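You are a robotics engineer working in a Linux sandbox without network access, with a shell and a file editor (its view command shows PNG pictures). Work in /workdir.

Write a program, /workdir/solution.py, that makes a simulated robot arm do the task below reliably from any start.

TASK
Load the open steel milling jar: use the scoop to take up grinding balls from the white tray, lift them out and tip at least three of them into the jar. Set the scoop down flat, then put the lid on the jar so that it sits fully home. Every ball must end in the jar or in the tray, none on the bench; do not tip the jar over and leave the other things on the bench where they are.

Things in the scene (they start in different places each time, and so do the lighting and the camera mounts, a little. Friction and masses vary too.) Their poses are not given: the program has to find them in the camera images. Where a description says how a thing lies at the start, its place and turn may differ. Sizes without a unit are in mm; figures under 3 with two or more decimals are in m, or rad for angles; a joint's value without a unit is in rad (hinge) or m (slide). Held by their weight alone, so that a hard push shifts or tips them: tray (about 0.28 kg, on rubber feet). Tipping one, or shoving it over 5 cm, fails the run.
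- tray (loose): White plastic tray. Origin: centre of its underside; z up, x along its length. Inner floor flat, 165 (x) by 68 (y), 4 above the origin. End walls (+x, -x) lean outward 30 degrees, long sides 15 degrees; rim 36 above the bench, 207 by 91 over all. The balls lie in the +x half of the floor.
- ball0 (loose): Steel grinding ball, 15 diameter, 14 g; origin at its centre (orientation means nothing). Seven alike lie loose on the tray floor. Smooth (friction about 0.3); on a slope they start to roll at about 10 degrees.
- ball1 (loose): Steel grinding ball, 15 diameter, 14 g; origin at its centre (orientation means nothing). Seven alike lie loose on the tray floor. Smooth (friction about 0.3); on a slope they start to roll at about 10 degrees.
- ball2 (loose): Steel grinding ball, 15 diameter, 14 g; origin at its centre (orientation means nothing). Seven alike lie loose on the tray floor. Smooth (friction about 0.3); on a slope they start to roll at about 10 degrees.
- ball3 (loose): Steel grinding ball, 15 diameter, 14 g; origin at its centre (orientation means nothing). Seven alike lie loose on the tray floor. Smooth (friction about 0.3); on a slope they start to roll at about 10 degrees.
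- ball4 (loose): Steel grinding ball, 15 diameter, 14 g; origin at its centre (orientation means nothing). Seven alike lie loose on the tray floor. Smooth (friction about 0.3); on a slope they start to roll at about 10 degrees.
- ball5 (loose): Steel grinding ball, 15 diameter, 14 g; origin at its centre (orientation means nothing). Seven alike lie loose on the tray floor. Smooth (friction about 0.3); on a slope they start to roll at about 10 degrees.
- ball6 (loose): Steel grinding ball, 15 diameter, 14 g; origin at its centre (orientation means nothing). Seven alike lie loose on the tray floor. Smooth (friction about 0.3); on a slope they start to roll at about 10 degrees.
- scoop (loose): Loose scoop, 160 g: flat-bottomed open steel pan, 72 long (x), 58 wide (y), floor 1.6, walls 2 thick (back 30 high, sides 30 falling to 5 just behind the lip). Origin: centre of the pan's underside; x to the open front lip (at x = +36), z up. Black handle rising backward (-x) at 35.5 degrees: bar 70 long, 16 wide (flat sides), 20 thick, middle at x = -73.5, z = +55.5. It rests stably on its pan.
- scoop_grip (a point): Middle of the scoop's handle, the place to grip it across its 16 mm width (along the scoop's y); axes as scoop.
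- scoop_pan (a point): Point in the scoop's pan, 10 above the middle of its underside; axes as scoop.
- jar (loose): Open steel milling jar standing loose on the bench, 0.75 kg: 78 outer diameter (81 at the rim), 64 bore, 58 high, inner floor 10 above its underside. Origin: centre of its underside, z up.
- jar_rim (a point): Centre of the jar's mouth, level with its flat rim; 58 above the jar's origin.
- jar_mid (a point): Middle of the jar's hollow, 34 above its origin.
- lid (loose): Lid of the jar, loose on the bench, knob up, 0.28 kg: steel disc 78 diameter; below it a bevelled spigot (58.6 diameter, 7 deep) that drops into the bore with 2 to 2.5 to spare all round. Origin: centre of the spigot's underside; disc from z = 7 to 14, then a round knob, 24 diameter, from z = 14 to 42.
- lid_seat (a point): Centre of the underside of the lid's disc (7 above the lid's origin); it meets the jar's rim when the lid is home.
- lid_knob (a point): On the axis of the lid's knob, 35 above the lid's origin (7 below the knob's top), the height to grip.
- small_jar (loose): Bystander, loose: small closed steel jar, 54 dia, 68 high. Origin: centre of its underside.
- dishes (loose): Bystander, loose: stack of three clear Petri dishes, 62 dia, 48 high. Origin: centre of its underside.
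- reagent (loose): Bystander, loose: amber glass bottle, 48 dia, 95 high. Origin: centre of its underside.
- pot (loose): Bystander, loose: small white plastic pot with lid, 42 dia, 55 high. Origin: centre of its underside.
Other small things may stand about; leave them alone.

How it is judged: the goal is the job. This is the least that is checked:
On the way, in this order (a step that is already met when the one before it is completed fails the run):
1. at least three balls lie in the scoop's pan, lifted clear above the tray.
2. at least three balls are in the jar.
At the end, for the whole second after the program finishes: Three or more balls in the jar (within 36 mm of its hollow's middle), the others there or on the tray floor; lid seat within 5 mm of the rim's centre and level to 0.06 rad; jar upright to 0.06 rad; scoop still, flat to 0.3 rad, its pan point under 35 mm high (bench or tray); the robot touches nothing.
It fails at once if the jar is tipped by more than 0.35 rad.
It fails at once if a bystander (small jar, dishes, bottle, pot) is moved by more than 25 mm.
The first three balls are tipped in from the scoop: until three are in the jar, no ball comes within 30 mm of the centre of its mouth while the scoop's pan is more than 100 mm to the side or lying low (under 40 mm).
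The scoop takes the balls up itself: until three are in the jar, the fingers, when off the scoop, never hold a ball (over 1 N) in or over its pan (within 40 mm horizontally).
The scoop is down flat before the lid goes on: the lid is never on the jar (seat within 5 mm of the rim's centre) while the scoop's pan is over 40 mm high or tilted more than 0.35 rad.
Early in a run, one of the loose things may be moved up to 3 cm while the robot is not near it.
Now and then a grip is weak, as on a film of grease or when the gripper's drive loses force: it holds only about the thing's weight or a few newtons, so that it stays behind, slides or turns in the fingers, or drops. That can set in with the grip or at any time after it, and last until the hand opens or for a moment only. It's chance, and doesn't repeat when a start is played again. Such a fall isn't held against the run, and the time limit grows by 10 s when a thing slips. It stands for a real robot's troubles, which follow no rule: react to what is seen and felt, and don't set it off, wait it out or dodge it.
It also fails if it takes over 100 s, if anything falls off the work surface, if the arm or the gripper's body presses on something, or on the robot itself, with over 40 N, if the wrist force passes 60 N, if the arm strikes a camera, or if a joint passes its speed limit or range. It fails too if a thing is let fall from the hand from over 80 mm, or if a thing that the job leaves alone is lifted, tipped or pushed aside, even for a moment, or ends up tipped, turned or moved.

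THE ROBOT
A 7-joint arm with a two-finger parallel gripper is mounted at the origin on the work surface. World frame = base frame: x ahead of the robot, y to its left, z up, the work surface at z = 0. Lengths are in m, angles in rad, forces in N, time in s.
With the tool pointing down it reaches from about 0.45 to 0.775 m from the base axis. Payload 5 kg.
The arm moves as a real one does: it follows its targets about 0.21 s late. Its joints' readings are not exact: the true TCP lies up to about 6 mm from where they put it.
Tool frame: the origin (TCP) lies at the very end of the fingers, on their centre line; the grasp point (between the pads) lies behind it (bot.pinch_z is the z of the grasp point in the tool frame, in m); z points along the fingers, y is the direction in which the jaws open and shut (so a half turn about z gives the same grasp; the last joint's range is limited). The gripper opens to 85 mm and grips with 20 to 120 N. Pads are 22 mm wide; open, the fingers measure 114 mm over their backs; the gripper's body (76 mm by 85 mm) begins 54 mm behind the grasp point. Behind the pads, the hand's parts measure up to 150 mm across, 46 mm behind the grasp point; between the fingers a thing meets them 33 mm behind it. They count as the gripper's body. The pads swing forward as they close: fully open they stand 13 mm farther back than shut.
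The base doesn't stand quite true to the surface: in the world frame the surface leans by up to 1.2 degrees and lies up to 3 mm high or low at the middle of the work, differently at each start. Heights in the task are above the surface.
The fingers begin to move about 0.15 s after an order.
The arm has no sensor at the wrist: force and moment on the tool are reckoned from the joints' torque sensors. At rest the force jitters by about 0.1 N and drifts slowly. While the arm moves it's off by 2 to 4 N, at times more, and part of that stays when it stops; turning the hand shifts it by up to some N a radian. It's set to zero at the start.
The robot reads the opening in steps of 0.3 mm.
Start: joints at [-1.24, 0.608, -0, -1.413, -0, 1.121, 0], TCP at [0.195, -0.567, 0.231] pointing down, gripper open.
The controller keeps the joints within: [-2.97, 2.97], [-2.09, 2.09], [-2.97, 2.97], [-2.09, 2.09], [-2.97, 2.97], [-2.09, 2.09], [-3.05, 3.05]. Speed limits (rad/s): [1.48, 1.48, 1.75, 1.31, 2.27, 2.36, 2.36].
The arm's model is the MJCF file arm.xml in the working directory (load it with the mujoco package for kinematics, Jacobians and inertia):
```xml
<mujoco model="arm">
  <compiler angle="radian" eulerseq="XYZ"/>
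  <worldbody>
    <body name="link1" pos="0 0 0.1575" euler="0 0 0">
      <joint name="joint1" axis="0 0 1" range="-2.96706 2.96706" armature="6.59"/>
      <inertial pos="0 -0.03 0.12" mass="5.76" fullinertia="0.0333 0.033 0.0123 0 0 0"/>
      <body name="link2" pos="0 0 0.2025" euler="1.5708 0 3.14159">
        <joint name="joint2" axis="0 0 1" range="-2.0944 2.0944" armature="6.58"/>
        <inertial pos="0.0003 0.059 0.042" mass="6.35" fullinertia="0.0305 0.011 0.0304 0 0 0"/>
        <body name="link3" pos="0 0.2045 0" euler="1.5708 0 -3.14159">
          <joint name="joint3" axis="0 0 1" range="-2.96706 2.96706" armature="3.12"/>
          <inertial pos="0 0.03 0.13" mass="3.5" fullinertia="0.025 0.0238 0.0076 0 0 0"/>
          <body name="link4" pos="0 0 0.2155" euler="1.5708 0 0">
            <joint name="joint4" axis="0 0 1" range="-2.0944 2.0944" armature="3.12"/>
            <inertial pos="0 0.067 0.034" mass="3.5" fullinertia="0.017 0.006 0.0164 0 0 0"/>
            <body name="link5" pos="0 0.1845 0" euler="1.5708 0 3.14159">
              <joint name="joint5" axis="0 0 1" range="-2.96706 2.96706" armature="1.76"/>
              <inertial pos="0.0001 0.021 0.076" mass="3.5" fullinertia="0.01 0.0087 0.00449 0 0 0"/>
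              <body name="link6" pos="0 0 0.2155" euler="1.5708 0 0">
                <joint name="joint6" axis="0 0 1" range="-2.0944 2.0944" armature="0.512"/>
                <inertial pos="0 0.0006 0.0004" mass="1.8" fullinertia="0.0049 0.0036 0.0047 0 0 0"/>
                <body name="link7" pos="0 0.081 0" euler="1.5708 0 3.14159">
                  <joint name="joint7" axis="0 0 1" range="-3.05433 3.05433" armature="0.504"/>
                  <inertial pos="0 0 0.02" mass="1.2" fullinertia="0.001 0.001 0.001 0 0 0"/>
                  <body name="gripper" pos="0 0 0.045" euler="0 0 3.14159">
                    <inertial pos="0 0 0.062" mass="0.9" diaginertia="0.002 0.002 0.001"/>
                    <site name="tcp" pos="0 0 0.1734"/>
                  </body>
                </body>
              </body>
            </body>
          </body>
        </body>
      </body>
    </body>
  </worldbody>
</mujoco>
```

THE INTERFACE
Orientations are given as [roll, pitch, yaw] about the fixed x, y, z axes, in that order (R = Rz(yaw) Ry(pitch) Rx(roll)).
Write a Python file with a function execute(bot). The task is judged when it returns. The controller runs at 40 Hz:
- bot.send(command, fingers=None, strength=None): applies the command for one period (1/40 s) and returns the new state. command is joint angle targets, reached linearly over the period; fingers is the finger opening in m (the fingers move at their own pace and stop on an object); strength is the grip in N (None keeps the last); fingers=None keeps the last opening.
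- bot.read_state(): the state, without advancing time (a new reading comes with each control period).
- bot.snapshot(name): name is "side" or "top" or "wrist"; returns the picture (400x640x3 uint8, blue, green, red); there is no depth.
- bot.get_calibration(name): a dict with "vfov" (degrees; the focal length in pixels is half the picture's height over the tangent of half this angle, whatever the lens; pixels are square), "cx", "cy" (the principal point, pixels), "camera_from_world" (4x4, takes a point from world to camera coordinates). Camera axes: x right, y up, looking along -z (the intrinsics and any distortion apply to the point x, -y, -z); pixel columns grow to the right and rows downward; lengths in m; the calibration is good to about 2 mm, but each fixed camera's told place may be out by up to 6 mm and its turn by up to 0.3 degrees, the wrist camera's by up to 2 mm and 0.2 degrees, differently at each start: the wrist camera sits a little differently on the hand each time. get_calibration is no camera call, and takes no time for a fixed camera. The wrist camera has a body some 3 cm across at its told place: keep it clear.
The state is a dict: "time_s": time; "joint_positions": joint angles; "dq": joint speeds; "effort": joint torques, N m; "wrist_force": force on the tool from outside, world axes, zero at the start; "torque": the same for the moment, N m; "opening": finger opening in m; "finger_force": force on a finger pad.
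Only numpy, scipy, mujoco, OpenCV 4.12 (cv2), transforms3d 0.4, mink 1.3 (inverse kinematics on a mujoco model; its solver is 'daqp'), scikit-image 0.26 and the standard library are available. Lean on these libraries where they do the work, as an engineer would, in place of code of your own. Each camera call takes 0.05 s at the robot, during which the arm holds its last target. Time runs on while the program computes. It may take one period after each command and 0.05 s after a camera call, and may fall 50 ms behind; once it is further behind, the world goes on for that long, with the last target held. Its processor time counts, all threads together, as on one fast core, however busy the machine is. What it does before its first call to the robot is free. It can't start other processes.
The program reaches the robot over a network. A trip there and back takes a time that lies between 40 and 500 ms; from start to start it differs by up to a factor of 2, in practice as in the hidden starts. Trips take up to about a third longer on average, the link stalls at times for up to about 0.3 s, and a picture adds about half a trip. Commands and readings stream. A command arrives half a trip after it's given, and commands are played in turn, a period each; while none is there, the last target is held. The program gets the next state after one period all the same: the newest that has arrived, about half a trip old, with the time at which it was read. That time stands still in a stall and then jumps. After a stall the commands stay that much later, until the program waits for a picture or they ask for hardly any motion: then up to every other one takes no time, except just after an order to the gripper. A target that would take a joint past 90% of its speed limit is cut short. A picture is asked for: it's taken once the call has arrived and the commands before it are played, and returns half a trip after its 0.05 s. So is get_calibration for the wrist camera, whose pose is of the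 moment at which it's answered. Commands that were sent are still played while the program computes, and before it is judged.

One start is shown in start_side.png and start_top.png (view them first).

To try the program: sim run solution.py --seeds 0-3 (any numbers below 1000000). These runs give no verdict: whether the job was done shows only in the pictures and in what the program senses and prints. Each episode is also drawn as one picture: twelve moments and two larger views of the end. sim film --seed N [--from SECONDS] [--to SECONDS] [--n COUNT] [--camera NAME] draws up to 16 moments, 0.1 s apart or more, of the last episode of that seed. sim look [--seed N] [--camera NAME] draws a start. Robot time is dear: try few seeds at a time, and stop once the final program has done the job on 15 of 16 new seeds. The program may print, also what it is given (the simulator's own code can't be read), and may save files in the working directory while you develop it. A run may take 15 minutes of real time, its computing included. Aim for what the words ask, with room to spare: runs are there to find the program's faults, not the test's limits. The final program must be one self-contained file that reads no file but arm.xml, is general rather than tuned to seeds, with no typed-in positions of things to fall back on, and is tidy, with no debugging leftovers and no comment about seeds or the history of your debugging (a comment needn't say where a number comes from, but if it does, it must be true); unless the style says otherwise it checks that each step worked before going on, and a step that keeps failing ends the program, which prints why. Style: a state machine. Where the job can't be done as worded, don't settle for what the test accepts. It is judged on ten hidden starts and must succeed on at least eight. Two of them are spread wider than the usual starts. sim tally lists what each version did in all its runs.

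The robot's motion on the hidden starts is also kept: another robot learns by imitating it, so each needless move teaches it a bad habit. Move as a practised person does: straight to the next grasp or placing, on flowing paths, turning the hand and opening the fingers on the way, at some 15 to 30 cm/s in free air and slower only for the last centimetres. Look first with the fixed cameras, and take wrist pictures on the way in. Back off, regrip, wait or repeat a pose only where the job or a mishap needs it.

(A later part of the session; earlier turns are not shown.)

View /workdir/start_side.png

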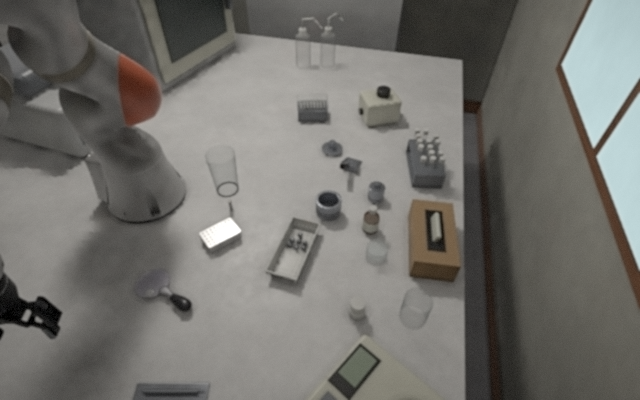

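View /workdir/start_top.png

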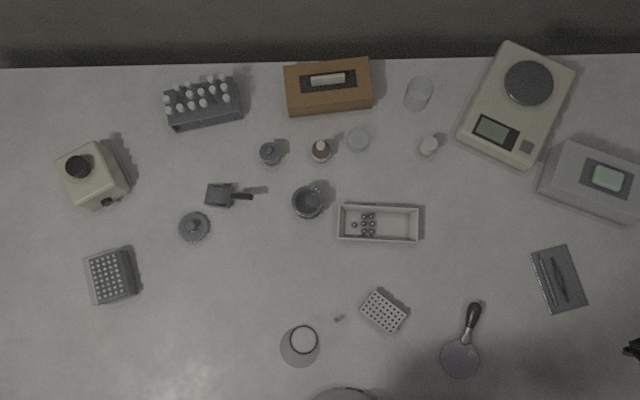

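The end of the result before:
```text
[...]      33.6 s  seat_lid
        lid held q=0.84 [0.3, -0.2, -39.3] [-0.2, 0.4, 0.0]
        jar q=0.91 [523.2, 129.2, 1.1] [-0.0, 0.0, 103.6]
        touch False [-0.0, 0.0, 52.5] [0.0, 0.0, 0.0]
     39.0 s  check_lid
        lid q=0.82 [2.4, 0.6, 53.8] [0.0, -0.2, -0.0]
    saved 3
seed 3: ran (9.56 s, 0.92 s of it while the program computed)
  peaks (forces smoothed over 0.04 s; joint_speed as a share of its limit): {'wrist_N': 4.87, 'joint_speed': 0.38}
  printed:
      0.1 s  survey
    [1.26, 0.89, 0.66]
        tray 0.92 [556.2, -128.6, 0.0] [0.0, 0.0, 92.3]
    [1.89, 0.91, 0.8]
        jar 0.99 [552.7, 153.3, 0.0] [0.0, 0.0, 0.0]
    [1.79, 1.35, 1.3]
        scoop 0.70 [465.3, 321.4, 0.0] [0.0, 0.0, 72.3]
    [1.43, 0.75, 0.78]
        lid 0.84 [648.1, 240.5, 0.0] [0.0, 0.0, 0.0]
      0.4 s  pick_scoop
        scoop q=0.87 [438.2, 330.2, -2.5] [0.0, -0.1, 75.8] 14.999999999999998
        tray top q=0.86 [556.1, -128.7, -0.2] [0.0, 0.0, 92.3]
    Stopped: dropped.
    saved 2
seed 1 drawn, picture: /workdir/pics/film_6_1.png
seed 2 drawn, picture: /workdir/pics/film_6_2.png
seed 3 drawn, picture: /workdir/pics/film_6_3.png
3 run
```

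```bash
cd /workdir; python show.py 1; cp m.png a.png; python show.py 2; python -c "
import cv2,numpy as np
cv2.imwrite('a.png',np.vstack([cv2.imread('a.png'),cv2.imread('m.png')]))"; python plot.py 1 5.5 9; cp p.png p1.png; python plot.py 2 5.5 9;  python -c "
import cv2,numpy as np
cv2.imwrite('p.png',cv2.resize(np.hstack([cv2.imread('p1.png'),cv2.imread('p.png')]),None,fx=.55,fy=.8,interpolation=cv2.INTER_AREA))"; python show.py 3; sim film --seed 1 --from 6.6 --to 9 --n 12 --camera wrist;  sim film --seed 3 --from 6.6 --to 9 --n 12 --camera wrist
```

View /workdir/a.png

View /workdir/p.png

View /workdir/m.png

```text
picture: /workdir/pics/part_0_1.png
picture: /workdir/pics/part_1_3.png
```

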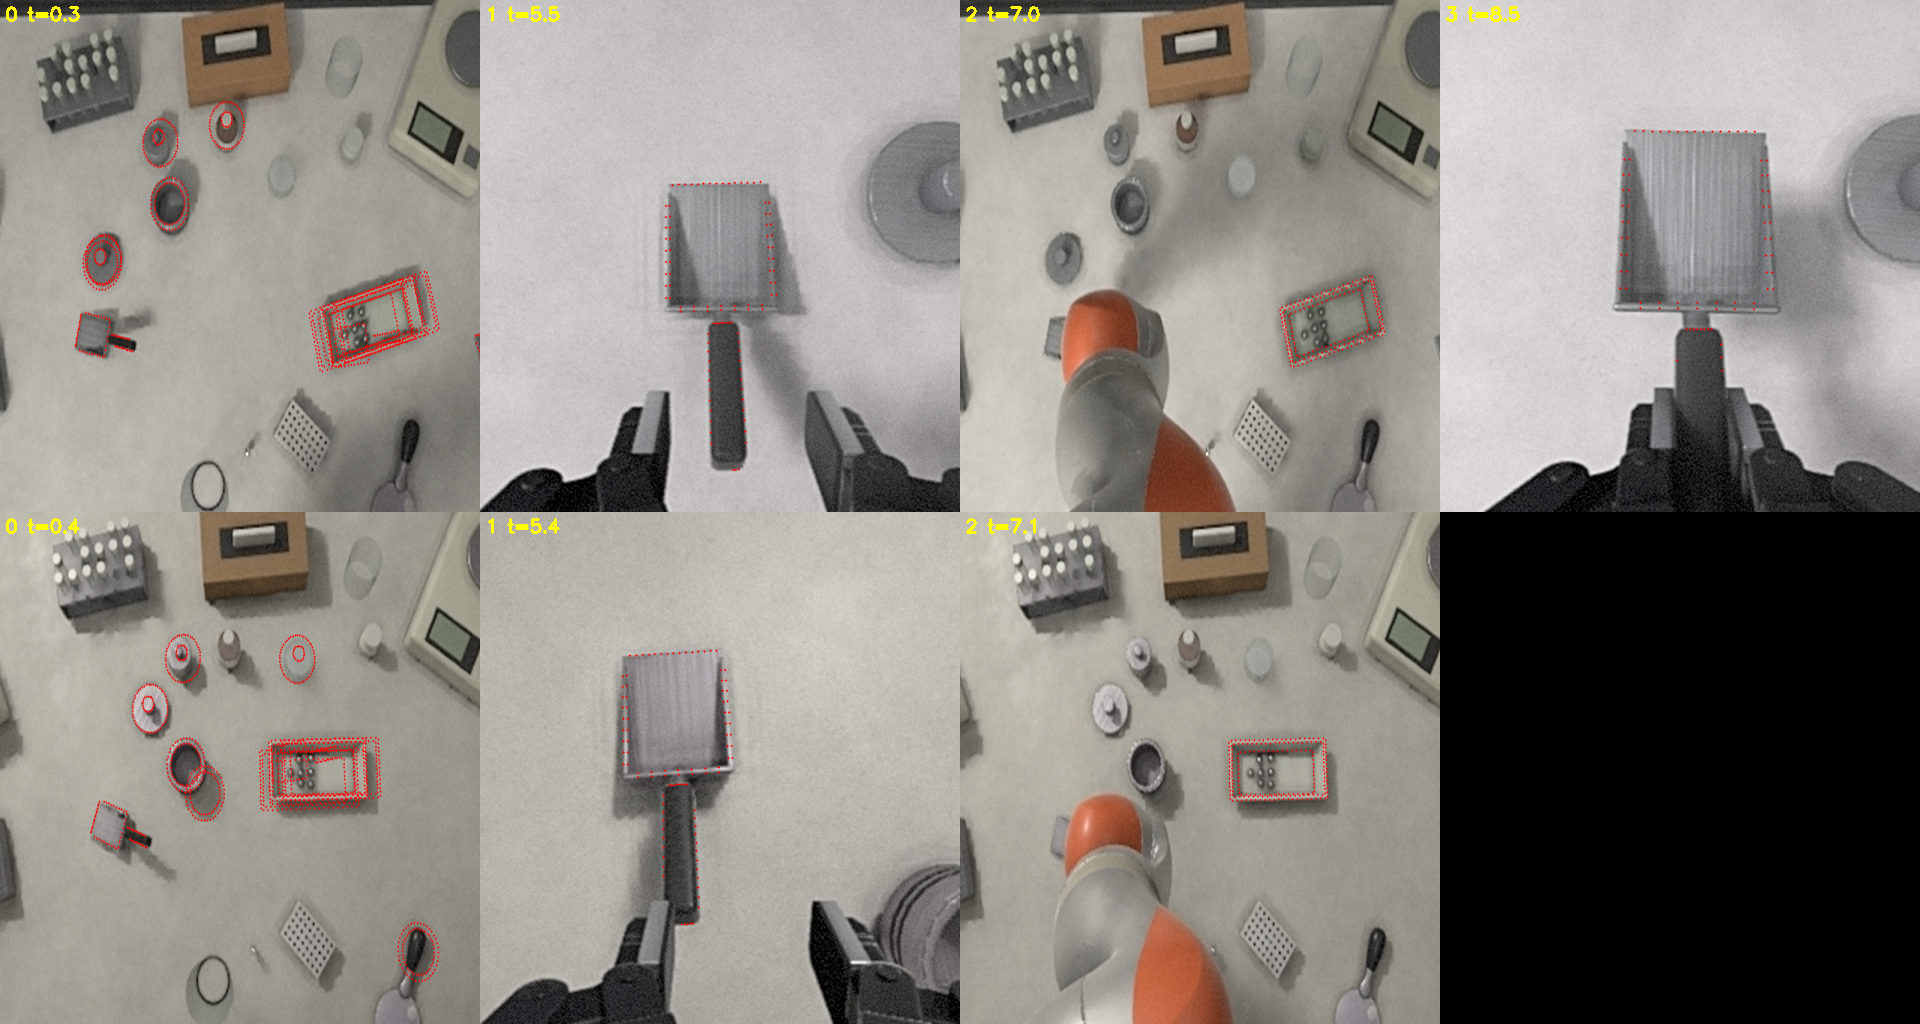

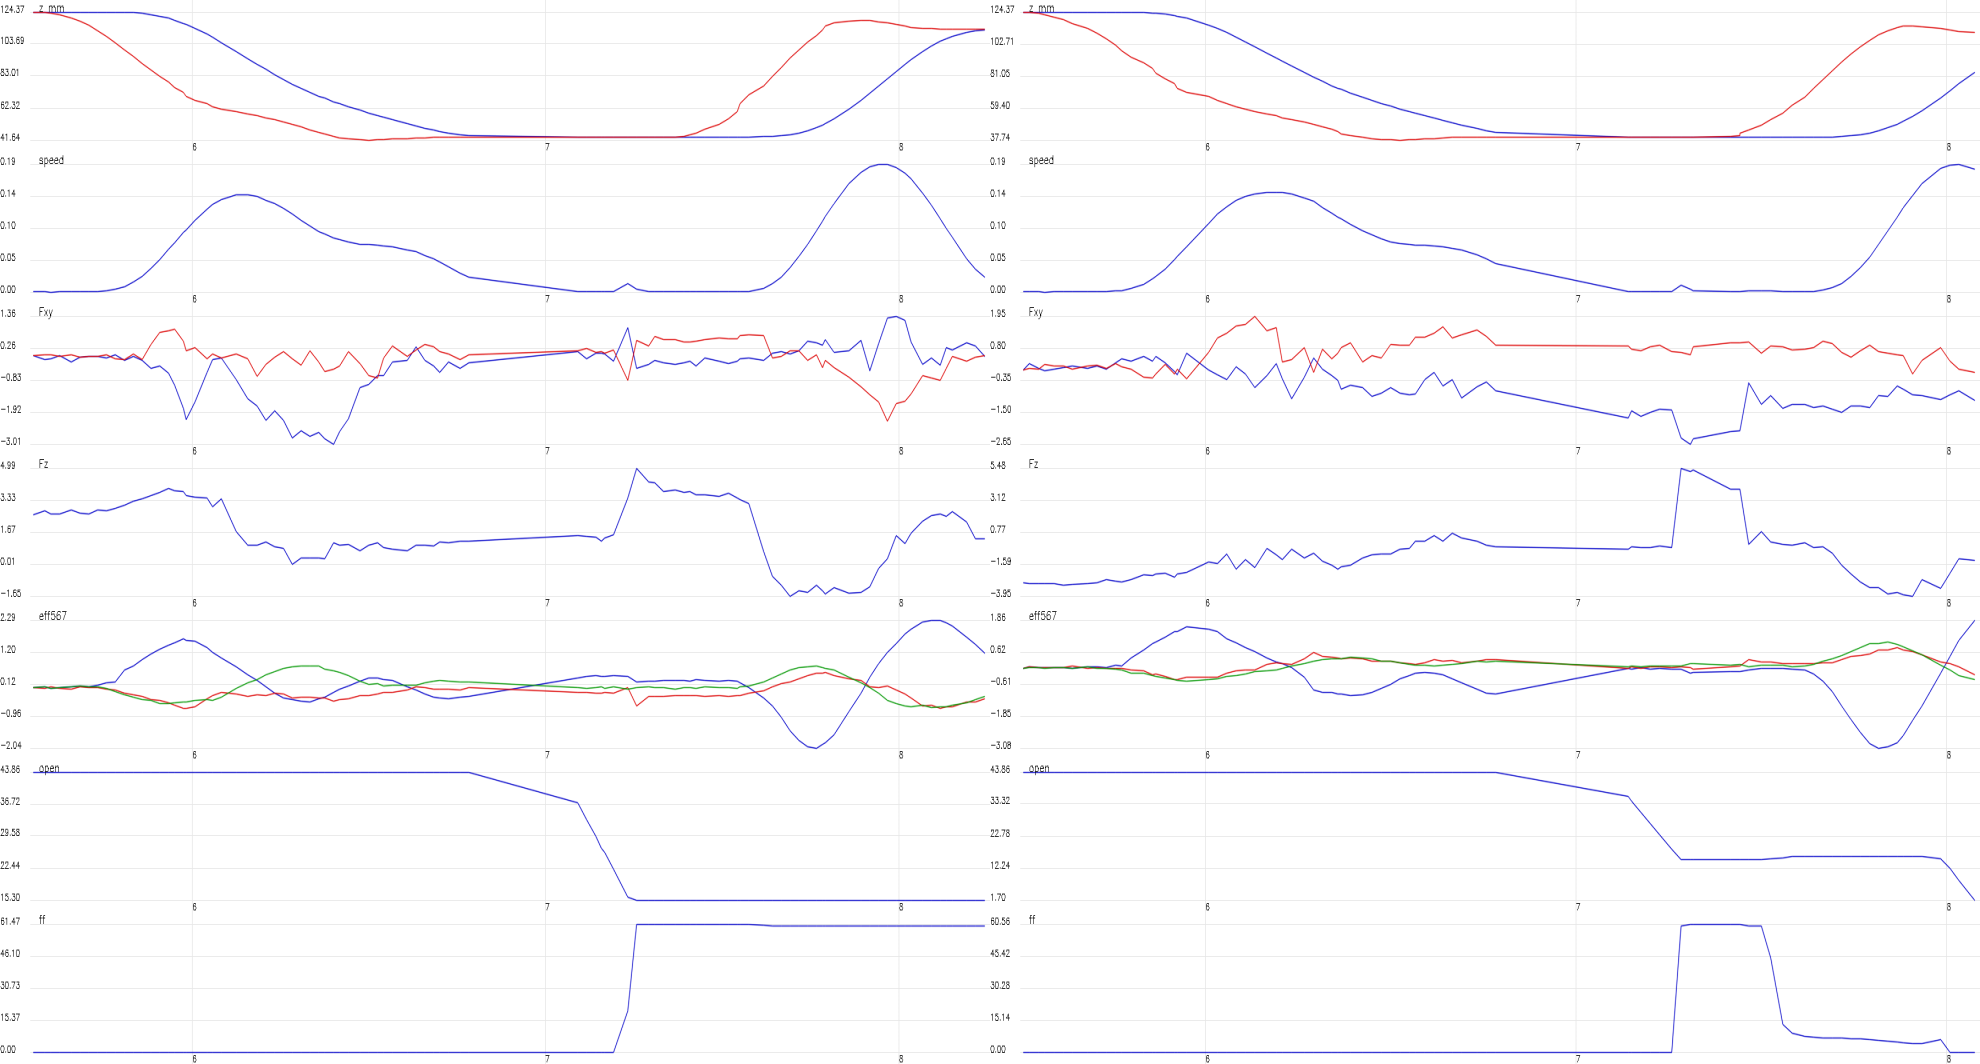

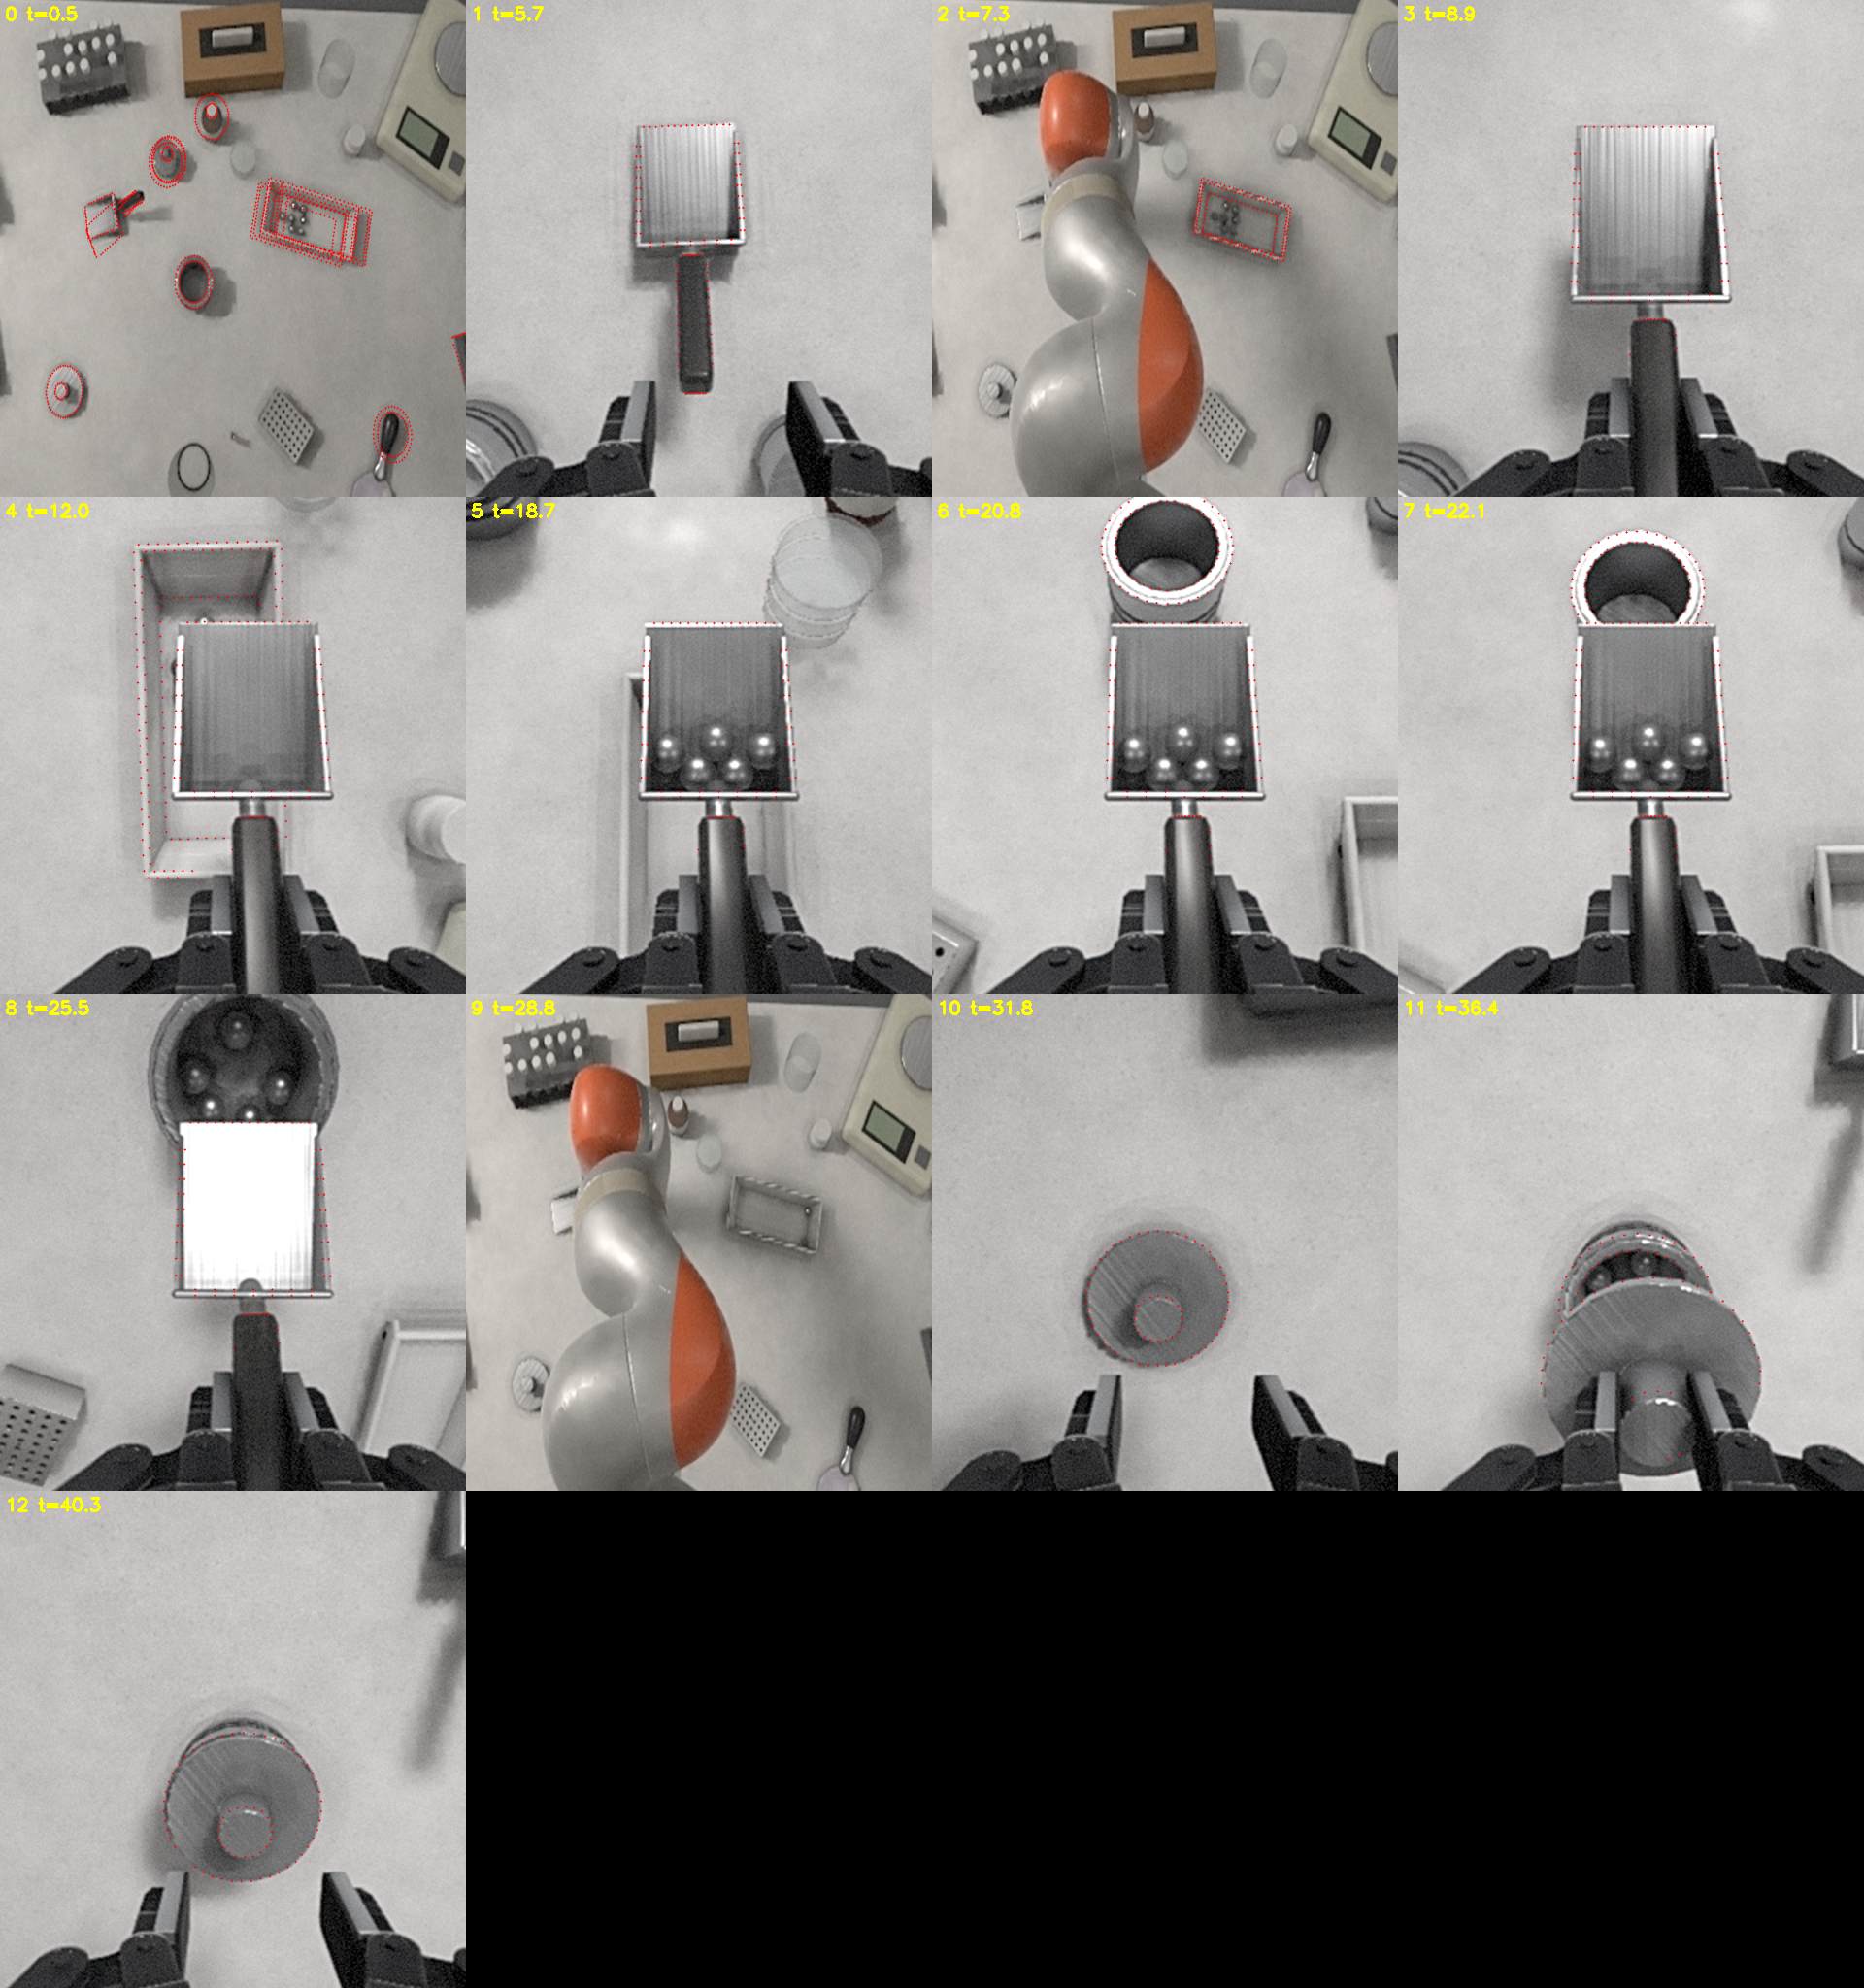

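View /workdir/pics/part_1_3.png

```bash
cd /workdir; python plot.py 3 12 20; sim film --seed 2 --from 15.5 --to 18.5 --n 12 --camera wrist
```

View /workdir/p.png

View /workdir/pics/part_2_2.png

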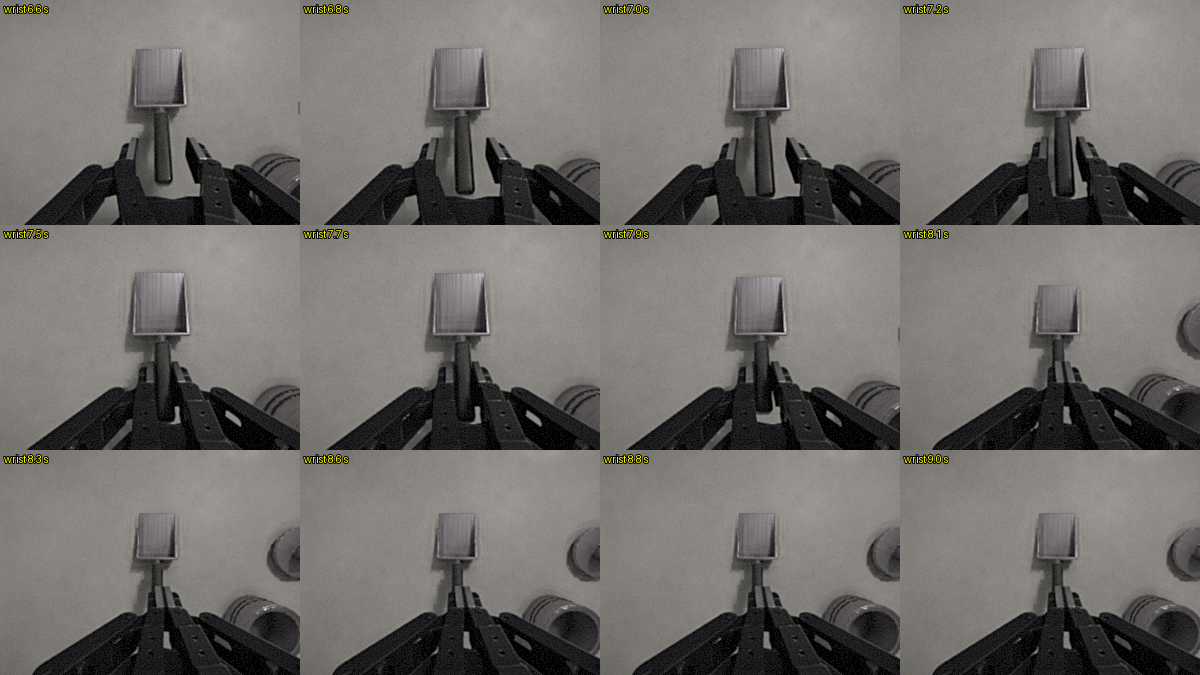

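```text
picture: /workdir/pics/part_2_2.png
```

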